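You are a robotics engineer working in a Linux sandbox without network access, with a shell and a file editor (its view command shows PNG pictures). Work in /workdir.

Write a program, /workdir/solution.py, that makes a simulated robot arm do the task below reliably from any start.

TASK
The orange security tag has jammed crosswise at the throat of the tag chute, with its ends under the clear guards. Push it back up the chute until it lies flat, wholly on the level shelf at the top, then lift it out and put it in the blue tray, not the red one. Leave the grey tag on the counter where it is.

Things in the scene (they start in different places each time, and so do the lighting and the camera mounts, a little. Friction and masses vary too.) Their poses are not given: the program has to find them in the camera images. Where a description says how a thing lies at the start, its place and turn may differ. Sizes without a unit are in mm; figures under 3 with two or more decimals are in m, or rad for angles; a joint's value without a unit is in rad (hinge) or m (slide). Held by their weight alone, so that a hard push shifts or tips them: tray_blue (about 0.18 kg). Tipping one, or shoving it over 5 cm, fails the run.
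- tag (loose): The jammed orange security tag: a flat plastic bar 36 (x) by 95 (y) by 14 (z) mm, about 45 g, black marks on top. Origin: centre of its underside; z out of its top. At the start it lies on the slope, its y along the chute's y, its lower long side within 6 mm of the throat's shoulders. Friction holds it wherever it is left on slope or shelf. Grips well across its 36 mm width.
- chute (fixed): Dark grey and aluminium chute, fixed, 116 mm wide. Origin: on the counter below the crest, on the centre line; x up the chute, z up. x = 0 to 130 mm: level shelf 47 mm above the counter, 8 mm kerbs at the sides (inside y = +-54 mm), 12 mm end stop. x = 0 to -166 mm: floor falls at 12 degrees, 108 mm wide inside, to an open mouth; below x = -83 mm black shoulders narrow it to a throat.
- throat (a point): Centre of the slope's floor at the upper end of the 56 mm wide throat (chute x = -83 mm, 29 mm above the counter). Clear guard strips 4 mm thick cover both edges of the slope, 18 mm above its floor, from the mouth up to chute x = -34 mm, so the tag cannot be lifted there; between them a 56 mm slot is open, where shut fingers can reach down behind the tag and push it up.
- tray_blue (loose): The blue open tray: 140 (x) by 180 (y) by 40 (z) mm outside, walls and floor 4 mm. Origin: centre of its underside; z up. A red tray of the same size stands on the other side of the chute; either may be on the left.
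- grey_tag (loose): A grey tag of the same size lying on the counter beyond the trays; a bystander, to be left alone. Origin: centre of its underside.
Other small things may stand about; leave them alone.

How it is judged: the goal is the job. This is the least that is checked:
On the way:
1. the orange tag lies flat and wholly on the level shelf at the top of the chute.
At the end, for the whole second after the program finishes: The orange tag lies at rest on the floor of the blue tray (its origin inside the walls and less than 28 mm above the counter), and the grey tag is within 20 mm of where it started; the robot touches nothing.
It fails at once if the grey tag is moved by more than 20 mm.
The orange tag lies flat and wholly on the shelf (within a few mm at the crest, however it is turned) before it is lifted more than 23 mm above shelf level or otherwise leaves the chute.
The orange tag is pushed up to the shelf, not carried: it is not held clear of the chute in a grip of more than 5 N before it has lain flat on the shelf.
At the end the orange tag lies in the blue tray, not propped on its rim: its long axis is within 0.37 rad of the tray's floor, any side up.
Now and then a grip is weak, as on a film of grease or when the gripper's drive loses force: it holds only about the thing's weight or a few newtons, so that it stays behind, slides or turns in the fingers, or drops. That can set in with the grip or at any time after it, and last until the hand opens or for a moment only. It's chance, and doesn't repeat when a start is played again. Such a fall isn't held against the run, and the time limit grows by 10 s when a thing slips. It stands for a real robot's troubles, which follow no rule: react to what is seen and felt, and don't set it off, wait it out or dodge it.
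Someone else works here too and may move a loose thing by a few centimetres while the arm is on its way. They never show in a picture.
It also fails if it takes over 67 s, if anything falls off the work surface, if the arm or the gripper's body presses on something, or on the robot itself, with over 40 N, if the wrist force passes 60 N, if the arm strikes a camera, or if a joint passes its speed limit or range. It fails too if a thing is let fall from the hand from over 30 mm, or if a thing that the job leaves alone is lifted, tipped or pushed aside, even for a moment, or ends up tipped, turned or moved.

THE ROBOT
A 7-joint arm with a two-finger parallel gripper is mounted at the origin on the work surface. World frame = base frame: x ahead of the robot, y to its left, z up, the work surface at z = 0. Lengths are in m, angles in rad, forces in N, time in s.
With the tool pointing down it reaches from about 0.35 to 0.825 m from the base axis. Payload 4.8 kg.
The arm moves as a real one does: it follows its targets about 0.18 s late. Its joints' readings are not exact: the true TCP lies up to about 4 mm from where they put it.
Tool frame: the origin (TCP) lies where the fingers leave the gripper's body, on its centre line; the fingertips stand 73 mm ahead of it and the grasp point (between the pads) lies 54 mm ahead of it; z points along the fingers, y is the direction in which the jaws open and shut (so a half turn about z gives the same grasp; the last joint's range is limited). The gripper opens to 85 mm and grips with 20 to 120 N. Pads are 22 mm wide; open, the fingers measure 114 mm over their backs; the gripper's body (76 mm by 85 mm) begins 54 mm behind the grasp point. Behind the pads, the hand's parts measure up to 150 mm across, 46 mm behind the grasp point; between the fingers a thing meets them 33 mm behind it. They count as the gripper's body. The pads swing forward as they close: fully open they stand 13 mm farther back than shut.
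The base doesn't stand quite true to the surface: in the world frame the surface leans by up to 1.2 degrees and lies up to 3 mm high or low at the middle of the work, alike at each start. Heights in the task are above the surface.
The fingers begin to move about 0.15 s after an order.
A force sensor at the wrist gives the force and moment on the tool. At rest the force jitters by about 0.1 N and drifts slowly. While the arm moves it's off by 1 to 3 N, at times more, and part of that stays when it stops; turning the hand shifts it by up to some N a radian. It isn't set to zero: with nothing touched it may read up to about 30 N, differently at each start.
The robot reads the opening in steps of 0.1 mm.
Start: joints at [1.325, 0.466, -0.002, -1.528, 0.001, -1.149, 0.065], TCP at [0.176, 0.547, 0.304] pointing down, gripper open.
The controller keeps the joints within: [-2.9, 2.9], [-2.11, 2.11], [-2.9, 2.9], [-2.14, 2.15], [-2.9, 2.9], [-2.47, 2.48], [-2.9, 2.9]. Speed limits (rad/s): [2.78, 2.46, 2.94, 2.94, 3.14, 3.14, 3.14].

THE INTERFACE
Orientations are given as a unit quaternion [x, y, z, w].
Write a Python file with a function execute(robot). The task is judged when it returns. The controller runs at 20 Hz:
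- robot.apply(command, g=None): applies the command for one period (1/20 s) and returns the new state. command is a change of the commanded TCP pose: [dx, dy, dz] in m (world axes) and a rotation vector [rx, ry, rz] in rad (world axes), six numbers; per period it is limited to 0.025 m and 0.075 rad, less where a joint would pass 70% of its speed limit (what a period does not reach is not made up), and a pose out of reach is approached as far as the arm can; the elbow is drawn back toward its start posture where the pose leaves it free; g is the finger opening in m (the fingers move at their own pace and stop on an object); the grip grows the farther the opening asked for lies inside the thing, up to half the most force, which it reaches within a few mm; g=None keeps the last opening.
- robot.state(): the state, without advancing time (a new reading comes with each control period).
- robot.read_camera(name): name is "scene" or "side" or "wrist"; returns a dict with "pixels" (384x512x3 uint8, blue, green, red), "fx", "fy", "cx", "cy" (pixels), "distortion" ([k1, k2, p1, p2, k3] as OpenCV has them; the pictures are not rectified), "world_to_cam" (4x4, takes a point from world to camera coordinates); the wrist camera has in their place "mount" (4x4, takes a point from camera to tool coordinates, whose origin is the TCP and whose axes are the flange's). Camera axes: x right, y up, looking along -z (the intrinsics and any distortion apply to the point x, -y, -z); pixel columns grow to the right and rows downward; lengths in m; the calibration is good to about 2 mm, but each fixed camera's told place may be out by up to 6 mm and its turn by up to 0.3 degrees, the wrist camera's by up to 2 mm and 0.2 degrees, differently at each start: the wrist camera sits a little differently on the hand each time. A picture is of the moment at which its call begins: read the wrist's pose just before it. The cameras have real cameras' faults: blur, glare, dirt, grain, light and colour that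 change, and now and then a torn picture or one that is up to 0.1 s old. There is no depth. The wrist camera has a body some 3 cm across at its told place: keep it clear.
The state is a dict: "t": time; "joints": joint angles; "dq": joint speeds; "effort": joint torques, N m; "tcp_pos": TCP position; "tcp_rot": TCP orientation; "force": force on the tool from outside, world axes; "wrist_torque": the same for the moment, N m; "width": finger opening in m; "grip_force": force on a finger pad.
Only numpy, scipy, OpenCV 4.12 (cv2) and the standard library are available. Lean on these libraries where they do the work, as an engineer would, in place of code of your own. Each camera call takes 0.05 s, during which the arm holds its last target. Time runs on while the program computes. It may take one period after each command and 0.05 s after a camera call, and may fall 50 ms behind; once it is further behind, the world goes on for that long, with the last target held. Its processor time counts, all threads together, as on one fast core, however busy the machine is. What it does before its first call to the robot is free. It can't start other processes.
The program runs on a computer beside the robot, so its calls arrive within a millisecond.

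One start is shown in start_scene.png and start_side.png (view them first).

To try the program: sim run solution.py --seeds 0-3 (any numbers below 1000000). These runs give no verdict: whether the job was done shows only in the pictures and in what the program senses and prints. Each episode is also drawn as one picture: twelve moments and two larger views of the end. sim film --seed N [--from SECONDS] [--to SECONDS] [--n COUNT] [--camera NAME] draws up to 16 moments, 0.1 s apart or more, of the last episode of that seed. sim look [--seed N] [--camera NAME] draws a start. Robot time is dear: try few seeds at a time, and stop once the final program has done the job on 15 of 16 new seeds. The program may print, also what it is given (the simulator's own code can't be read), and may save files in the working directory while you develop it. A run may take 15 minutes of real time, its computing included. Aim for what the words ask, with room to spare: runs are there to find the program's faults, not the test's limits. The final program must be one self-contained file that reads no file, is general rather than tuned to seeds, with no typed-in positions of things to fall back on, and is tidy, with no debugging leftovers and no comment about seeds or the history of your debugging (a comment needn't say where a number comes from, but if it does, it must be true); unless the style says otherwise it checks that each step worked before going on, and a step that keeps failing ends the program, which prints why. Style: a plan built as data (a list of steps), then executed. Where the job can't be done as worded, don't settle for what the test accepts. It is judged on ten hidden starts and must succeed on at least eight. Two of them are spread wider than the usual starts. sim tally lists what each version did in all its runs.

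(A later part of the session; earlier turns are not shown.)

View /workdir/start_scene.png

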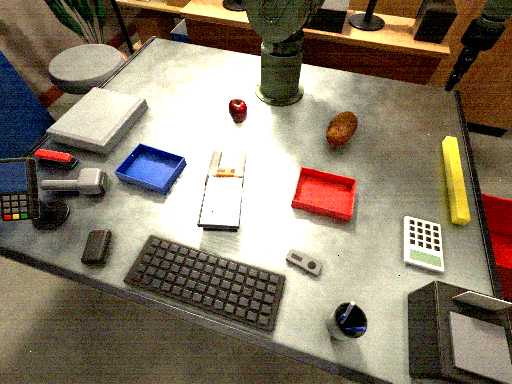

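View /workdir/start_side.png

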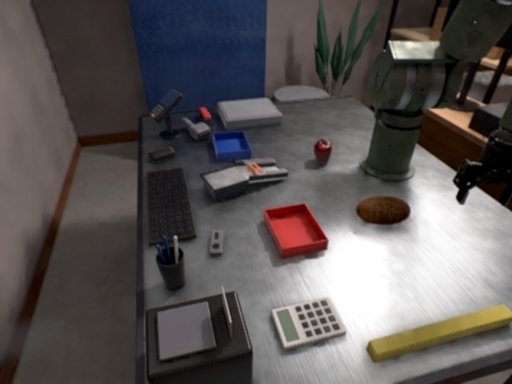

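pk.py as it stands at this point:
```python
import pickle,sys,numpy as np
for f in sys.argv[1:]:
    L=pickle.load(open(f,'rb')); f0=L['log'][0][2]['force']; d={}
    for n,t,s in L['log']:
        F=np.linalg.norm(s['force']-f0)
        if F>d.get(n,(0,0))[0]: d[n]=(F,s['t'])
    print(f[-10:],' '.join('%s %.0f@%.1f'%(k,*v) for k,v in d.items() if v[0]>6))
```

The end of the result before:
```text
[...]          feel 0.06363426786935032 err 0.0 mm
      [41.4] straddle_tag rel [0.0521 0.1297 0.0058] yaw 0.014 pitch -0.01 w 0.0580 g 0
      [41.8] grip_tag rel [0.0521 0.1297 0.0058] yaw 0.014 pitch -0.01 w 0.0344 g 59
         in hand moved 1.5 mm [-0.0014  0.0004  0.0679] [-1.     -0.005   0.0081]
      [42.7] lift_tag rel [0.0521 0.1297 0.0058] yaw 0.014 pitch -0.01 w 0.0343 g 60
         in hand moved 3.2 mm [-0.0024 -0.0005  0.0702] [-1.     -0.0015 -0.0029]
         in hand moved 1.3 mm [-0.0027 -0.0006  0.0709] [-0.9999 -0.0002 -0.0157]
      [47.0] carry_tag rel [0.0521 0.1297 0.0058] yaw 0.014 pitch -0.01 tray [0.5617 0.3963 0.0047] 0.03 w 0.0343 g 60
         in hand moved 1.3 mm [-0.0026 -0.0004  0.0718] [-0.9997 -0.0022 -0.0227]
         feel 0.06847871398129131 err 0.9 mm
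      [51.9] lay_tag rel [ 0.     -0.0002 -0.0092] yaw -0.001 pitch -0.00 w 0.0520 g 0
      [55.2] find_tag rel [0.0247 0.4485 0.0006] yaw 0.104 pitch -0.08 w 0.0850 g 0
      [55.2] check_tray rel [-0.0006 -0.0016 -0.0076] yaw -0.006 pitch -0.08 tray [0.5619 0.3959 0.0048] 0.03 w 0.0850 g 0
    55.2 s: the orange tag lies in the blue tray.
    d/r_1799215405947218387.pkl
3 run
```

```bash
cd /workdir; python3 -m pyflakes solution.py 2>/dev/null; awk 'length>110' solution.py; sim run solution.py --seeds 2001-2008
```

```text
    first, second = (np.concatenate([blob.view.on_plane(cv2.minAreaRect(blob.outline)[0], z) for z in heights])
                   and np.linalg.norm(view.on_plane(outline, self.tray.pos[2]).mean(0) - self.tray.pos) < 0.14]
seed 2001: ran (39.02 s, 0.07 s of it while the program computed)
  peaks (forces smoothed over 0.04 s; joint_speed as a share of its limit): {'wrist_N': 36.33, 'joint_speed': 0.4}
  printed:
    37.7 s: the orange tag lies in the blue tray.
seed 2002: ran (38.01 s, 0.06 s of it while the program computed)
  peaks (forces smoothed over 0.04 s; joint_speed as a share of its limit): {'wrist_N': 16.44, 'joint_speed': 0.41}
  printed:
    36.7 s: the orange tag lies in the blue tray.
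seed 2003: ran (61.35 s, 0.05 s of it while the program computed)
  peaks (forces smoothed over 0.04 s; joint_speed as a share of its limit): {'wrist_N': 23.38, 'joint_speed': 0.41}
  printed:
    26.0 s, carry_tag: the tag slipped out of the fingers
    29.4 s, check_tray: the tag does not lie on the blue tray's floor
    36.0 s, lift_tag: the tag slipped out of the fingers
    39.5 s, check_tray: the tag does not lie on the blue tray's floor
    60.0 s: the orange tag lies in the blue tray.
seed 2004: ran (40.31 s, 0.06 s of it while the program computed)
  peaks (forces smoothed over 0.04 s; joint_speed as a share of its limit): {'wrist_N': 30.21, 'joint_speed': 0.4}; upsets: ['tray_blue was moved 35 mm at 4.8 s']
  printed:
    39.0 s: the orange tag lies in the blue tray.
seed 2005: ran (40.53 s, 0.07 s of it while the program computed)
  peaks (forces smoothed over 0.04 s; joint_speed as a share of its limit): {'wrist_N': 31.75, 'joint_speed': 0.41}; upsets: ['tray_blue was moved 27 mm at 28.1 s']
  printed:
    39.2 s: the orange tag lies in the blue tray.
seed 2006: ran (39.56 s, 0.06 s of it while the program computed)
  peaks (forces smoothed over 0.04 s; joint_speed as a share of its limit): {'wrist_N': 19.53, 'joint_speed': 0.44}; upsets: ['tray_blue was moved 24 mm at 27.5 s']
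  printed:
    38.3 s: the orange tag lies in the blue tray.
seed 2007: ran (39.17 s, 0.07 s of it while the program computed)
  peaks (forces smoothed over 0.04 s; joint_speed as a share of its limit): {'wrist_N': 23.89, 'joint_speed': 0.43}; upsets: ['tray_blue was moved 34 mm at 28.1 s']
  printed:
    37.9 s: the orange tag lies in the blue tray.
seed 2008: ran (39.03 s, 0.07 s of it while the program computed)
  peaks (forces smoothed over 0.04 s; joint_speed as a share of its limit): {'wrist_N': 16.99, 'joint_speed': 0.39}
  printed:
    37.7 s: the orange tag lies in the blue tray.
seed 2001 drawn, picture: /workdir/pics/film_36_2001.png
seed 2002 drawn, picture: /workdir/pics/film_36_2002.png
seed 2003 drawn, picture: /workdir/pics/film_36_2003.png
seed 2004 drawn, picture: /workdir/pics/film_36_2004.png
seed 2005 drawn, picture: /workdir/pics/film_36_2005.png
seed 2006 drawn, picture: /workdir/pics/film_36_2006.png
seed 2007 drawn, picture: /workdir/pics/film_36_2007.png
seed 2008 drawn, picture: /workdir/pics/film_36_2008.png
8 run
```

View /workdir/pics/film_36_2003.png

```bash
cd /workdir; sim film --seed 2003 --from 39 --to 58 --n 16 --camera wrist; sim film --seed 2001 --from 9 --to 26 --n 16 --camera wrist
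```

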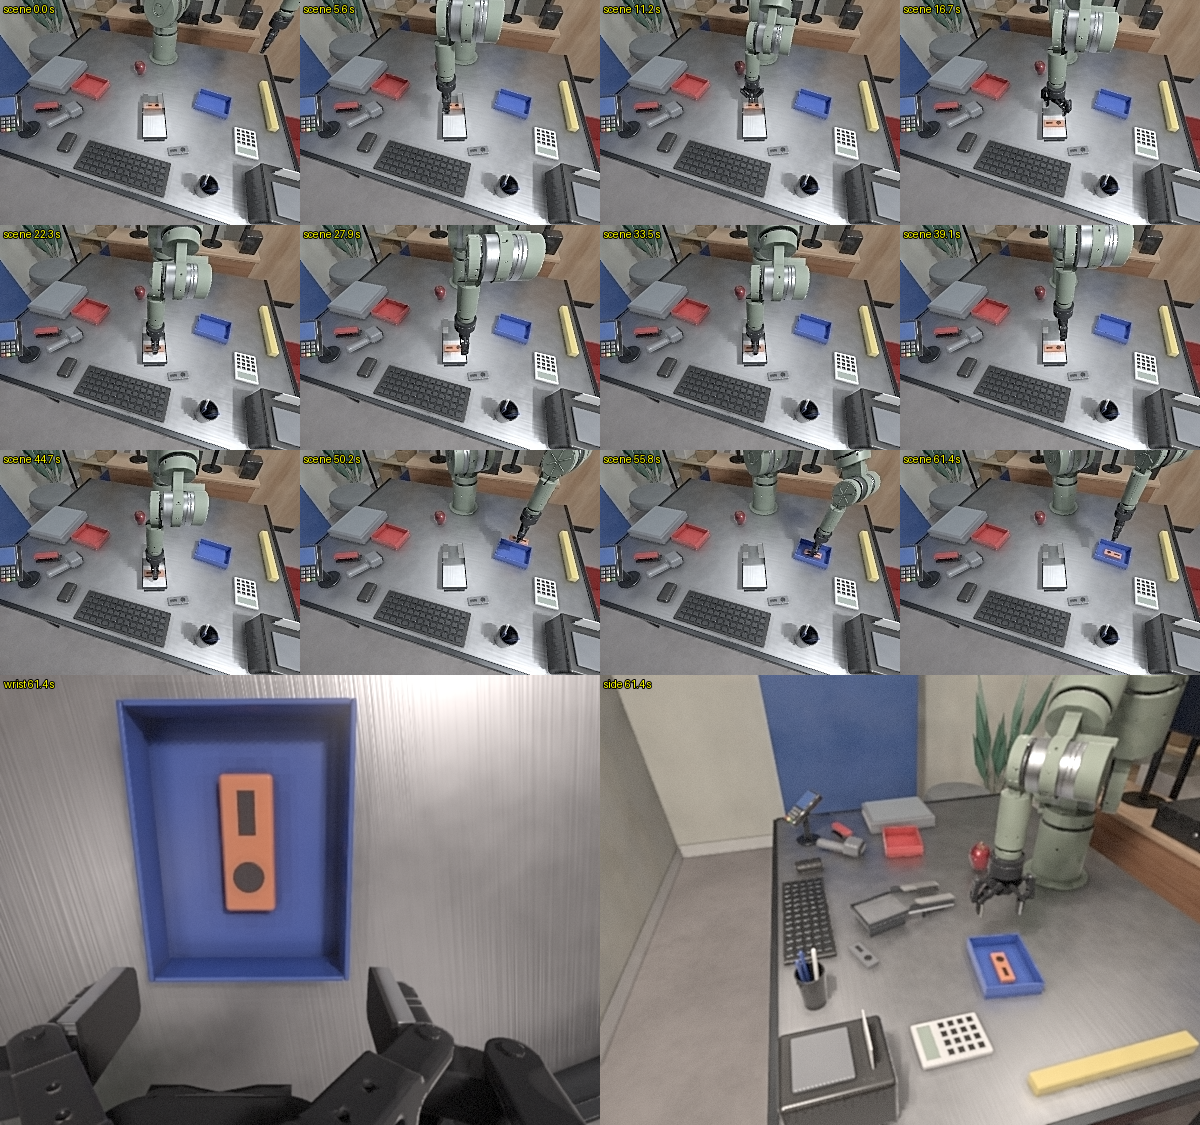

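```text
picture: /workdir/pics/part_1_2003.png
picture: /workdir/pics/part_2_2001.png
```

View /workdir/pics/part_2_2001.png

```bash
cd /workdir; (cat solution.py; echo "VERB=False;HOOK=None"; cat tail.py) > dev.py; sim run dev.py --seeds 2001 | grep -e feel -e peaks -e pkl | tee /tmp/o; f=$(grep -o 'd/r_.*pkl' /tmp/o); python3 pk.py $f d/r_17992152* d/r_17992154*
```

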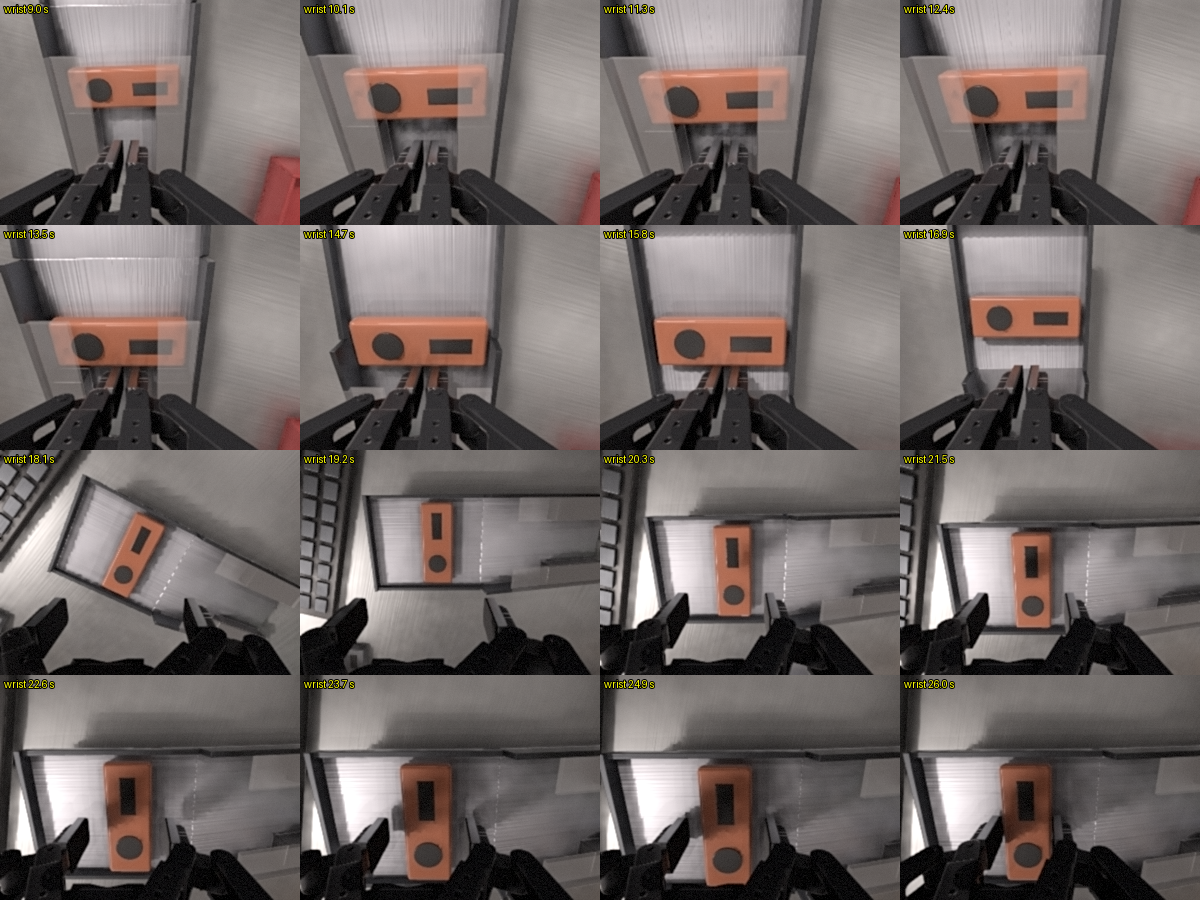

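```text
  peaks (forces smoothed over 0.04 s; joint_speed as a share of its limit): {'wrist_N': 27.22, 'joint_speed': 0.4}
         feel 0.09517762260784274 err 0.5 mm
         feel 0.11087588936773868 err 0.7 mm
         feel 0.07134624634568759 err 0.1 mm
    d/r_1799215605785631362.pkl
631362.pkl push_tag 29@12.0 straddle_tag 20@25.0 grip_tag 34@25.9 lay_tag 7@34.4
055577.pkl push_tag 11@12.3 straddle_tag 21@25.4 grip_tag 33@26.4 lay_tag 6@33.6
773845.pkl push_tag 19@13.0 straddle_tag 12@25.3 grip_tag 25@26.3
849905.pkl push_tag 17@12.6 straddle_tag 15@25.2 grip_tag 24@26.2 lay_tag 7@35.0
700237.pkl push_tag 13@11.6 straddle_tag 22@25.3 grip_tag 33@31.7 lift_tag 18@30.2 lay_tag 18@39.9
144805.pkl push_tag 19@11.4 straddle_tag 18@23.7 grip_tag 27@24.7
424854.pkl push_tag 17@11.5 straddle_tag 27@25.0 grip_tag 30@26.0
142771.pkl push_tag 15@11.3 straddle_tag 23@24.7 grip_tag 31@40.9
218387.pkl push_tag 17@11.2 straddle_tag 23@24.9 grip_tag 33@41.7 lift_tag 7@41.9 lay_tag 17@51.3
439895.pkl push_tag 18@12.3 straddle_tag 21@41.1 grip_tag 33@42.1 lift_tag 10@53.4
```

```bash
cd /workdir; sim run solution.py --seeds 731001-731008 | grep -v drawn; sim tally; python3 - <<'E'
import cv2,glob,numpy as np
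fs=sorted(glob.glob('pics/film_*_200?.png'))
d={f.split('_')[-1]:f for f in sorted(fs+glob.glob('pics/film_*_7310??.png'))}
ims=[]
for k,f in sorted(d.items()):
    im=cv2.imread(f); ims.append(np.vstack([np.hstack([im[:225,:300],im[450:675,900:1200]]),cv2.resize(im[675:],(600,225),interpolation=cv2.INTER_AREA)]))
cv2.imwrite('d/m.png',np.vstack([np.hstack(ims[i:i+4]) for i in range(0,16,4)]))
E
```

View /workdir/d/m.png

```text
seed 731001: ran (39.07 s, 0.07 s of it while the program computed)
  peaks (forces smoothed over 0.04 s; joint_speed as a share of its limit): {'wrist_N': 17.65, 'joint_speed': 0.39}
  printed:
    37.8 s: the orange tag lies in the blue tray.
seed 731002: ran (39.88 s, 0.07 s of it while the program computed)
  peaks (forces smoothed over 0.04 s; joint_speed as a share of its limit): {'wrist_N': 31.59, 'joint_speed': 0.4}; upsets: ['tray_blue was moved 16 mm at 29.1 s']
  printed:
    38.6 s: the orange tag lies in the blue tray.
seed 731003: ran (39.43 s, 0.07 s of it while the program computed)
  peaks (forces smoothed over 0.04 s; joint_speed as a share of its limit): {'wrist_N': 19.93, 'joint_speed': 0.44}
  printed:
    38.1 s: the orange tag lies in the blue tray.
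seed 731004: ran (37.92 s, 0.07 s of it while the program computed)
  peaks (forces smoothed over 0.04 s; joint_speed as a share of its limit): {'wrist_N': 21.22, 'joint_speed': 0.4}
  printed:
    36.6 s: the orange tag lies in the blue tray.
seed 731005: ran (37.72 s, 0.07 s of it while the program computed)
  peaks (forces smoothed over 0.04 s; joint_speed as a share of its limit): {'wrist_N': 17.49, 'joint_speed': 0.42}; upsets: ['tray_blue was moved 32 mm at 26.5 s']
  printed:
    36.4 s: the orange tag lies in the blue tray.
seed 731006: ran (39.48 s, 0.07 s of it while the program computed)
  peaks (forces smoothed over 0.04 s; joint_speed as a share of its limit): {'wrist_N': 18.7, 'joint_speed': 0.4}; upsets: ['tray_blue was moved 27 mm at 28.3 s']
  printed:
    38.2 s: the orange tag lies in the blue tray.
seed 731007: ran (39.02 s, 0.07 s of it while the program computed)
  peaks (forces smoothed over 0.04 s; joint_speed as a share of its limit): {'wrist_N': 16.68, 'joint_speed': 0.45}
  printed:
    37.7 s: the orange tag lies in the blue tray.
seed 731008: ran (39.46 s, 0.06 s of it while the program computed)
  peaks (forces smoothed over 0.04 s; joint_speed as a share of its limit): {'wrist_N': 32.26, 'joint_speed': 0.4}
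  printed:
    38.2 s: the orange tag lies in the blue tray.
8 run
version 1, probe.py: 1 runs, on seeds 0; peak wrist force 0 N, highest fall 0 mm, largest shift of a thing to be left alone 0 mm
version 2, probe.py: 6 runs, on seeds 0-5; peak wrist force 1 N, highest fall 0 mm, largest shift of a thing to be left alone 0 mm
version 3, dev.py: 2 runs, on seeds 0-1; peak wrist force 52 N, highest fall 0 mm, largest shift of a thing to be left alone 0 mm
version 4, dev.py: 2 runs, on seeds 0-1; peak wrist force 18 N, highest fall 1 mm, largest shift of a thing to be left alone 0 mm
version 5, dev.py: 4 runs, on seeds 1-4; peak wrist force 31 N, highest fall 1 mm, largest shift of a thing to be left alone 0 mm
version 6, dev.py: 4 runs, on seeds 5-8; peak wrist force 21 N, highest fall 35 mm, largest shift of a thing to be left alone 0 mm
version 7, dev.py: 6 runs, on seeds 107,113,118,120,123,135; peak wrist force 26 N, highest fall 1 mm, largest shift of a thing to be left alone 0 mm
version 8, dev.py: 3 runs, on seeds 4,108,135; peak wrist force 22 N, highest fall 76 mm, largest shift of a thing to be left alone 0 mm
version 9, solution.py as it stands: 16 runs, on seeds 2001-2008,731001-731008; peak wrist force 36 N, highest fall 1 mm, largest shift of a thing to be left alone 0 mm
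version 10, dev.py: 1 runs, on seeds 2001; peak wrist force 27 N, highest fall 0 mm, largest shift of a thing to be left alone 0 mm
```

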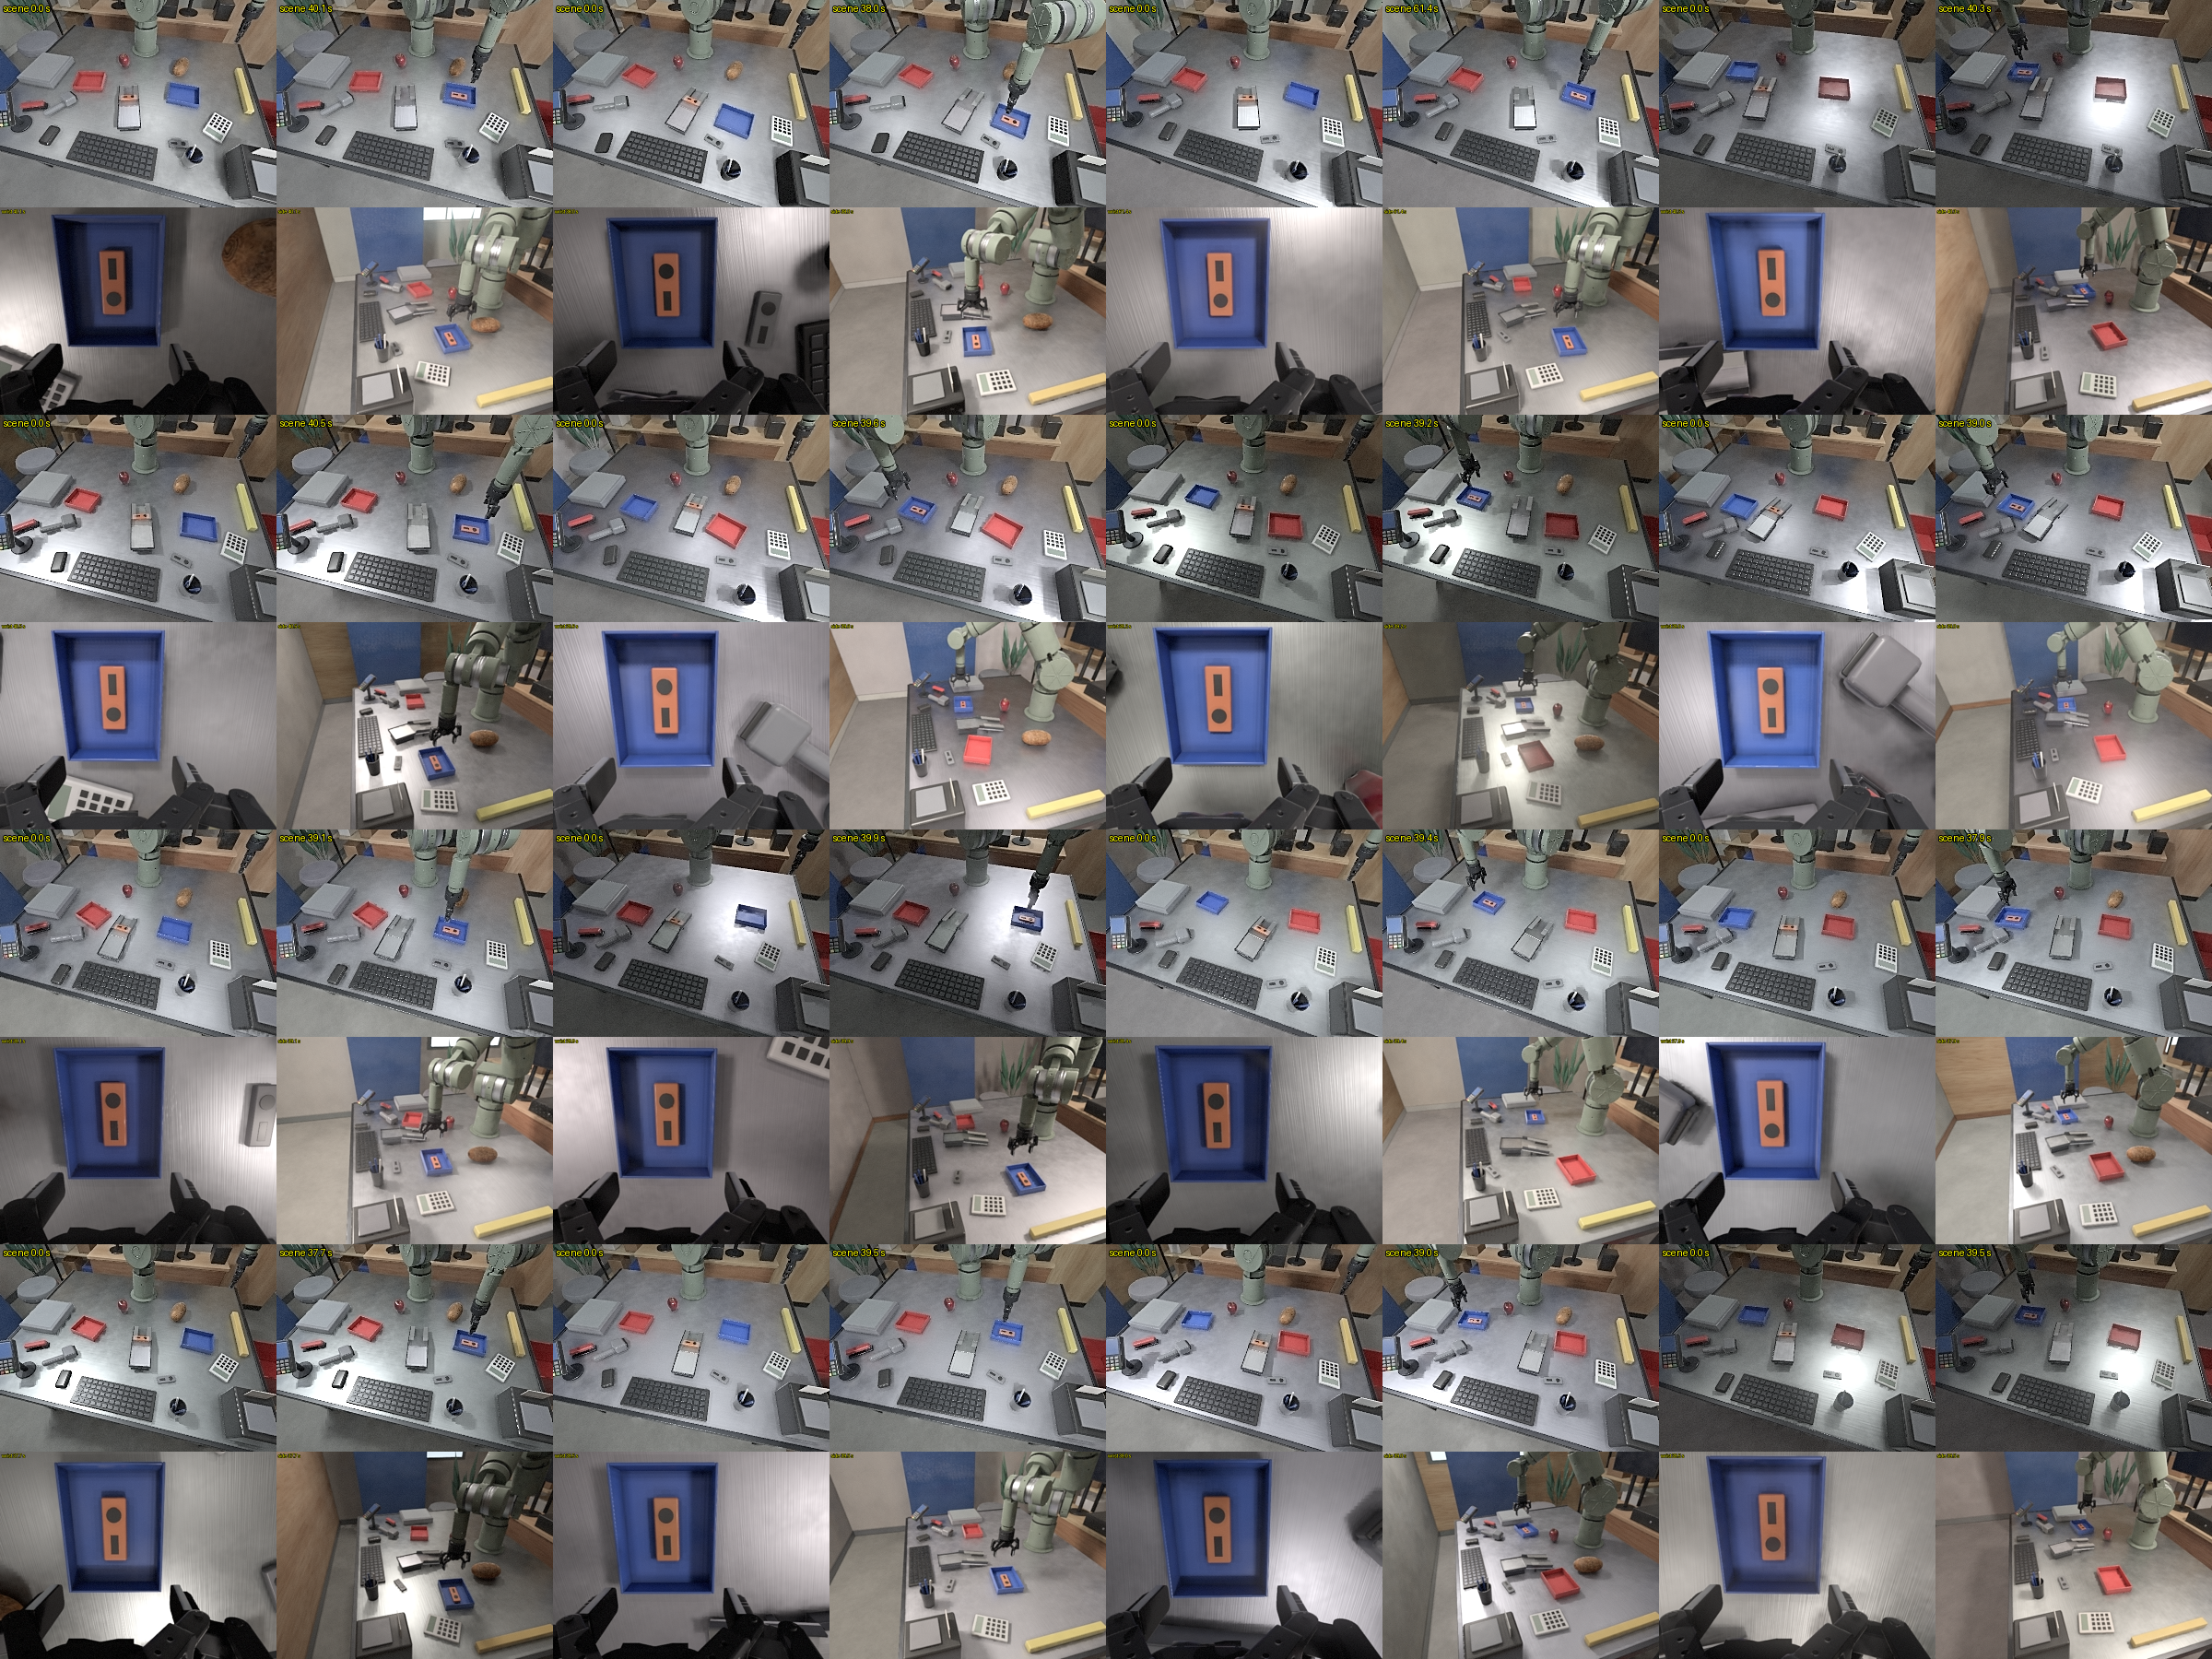

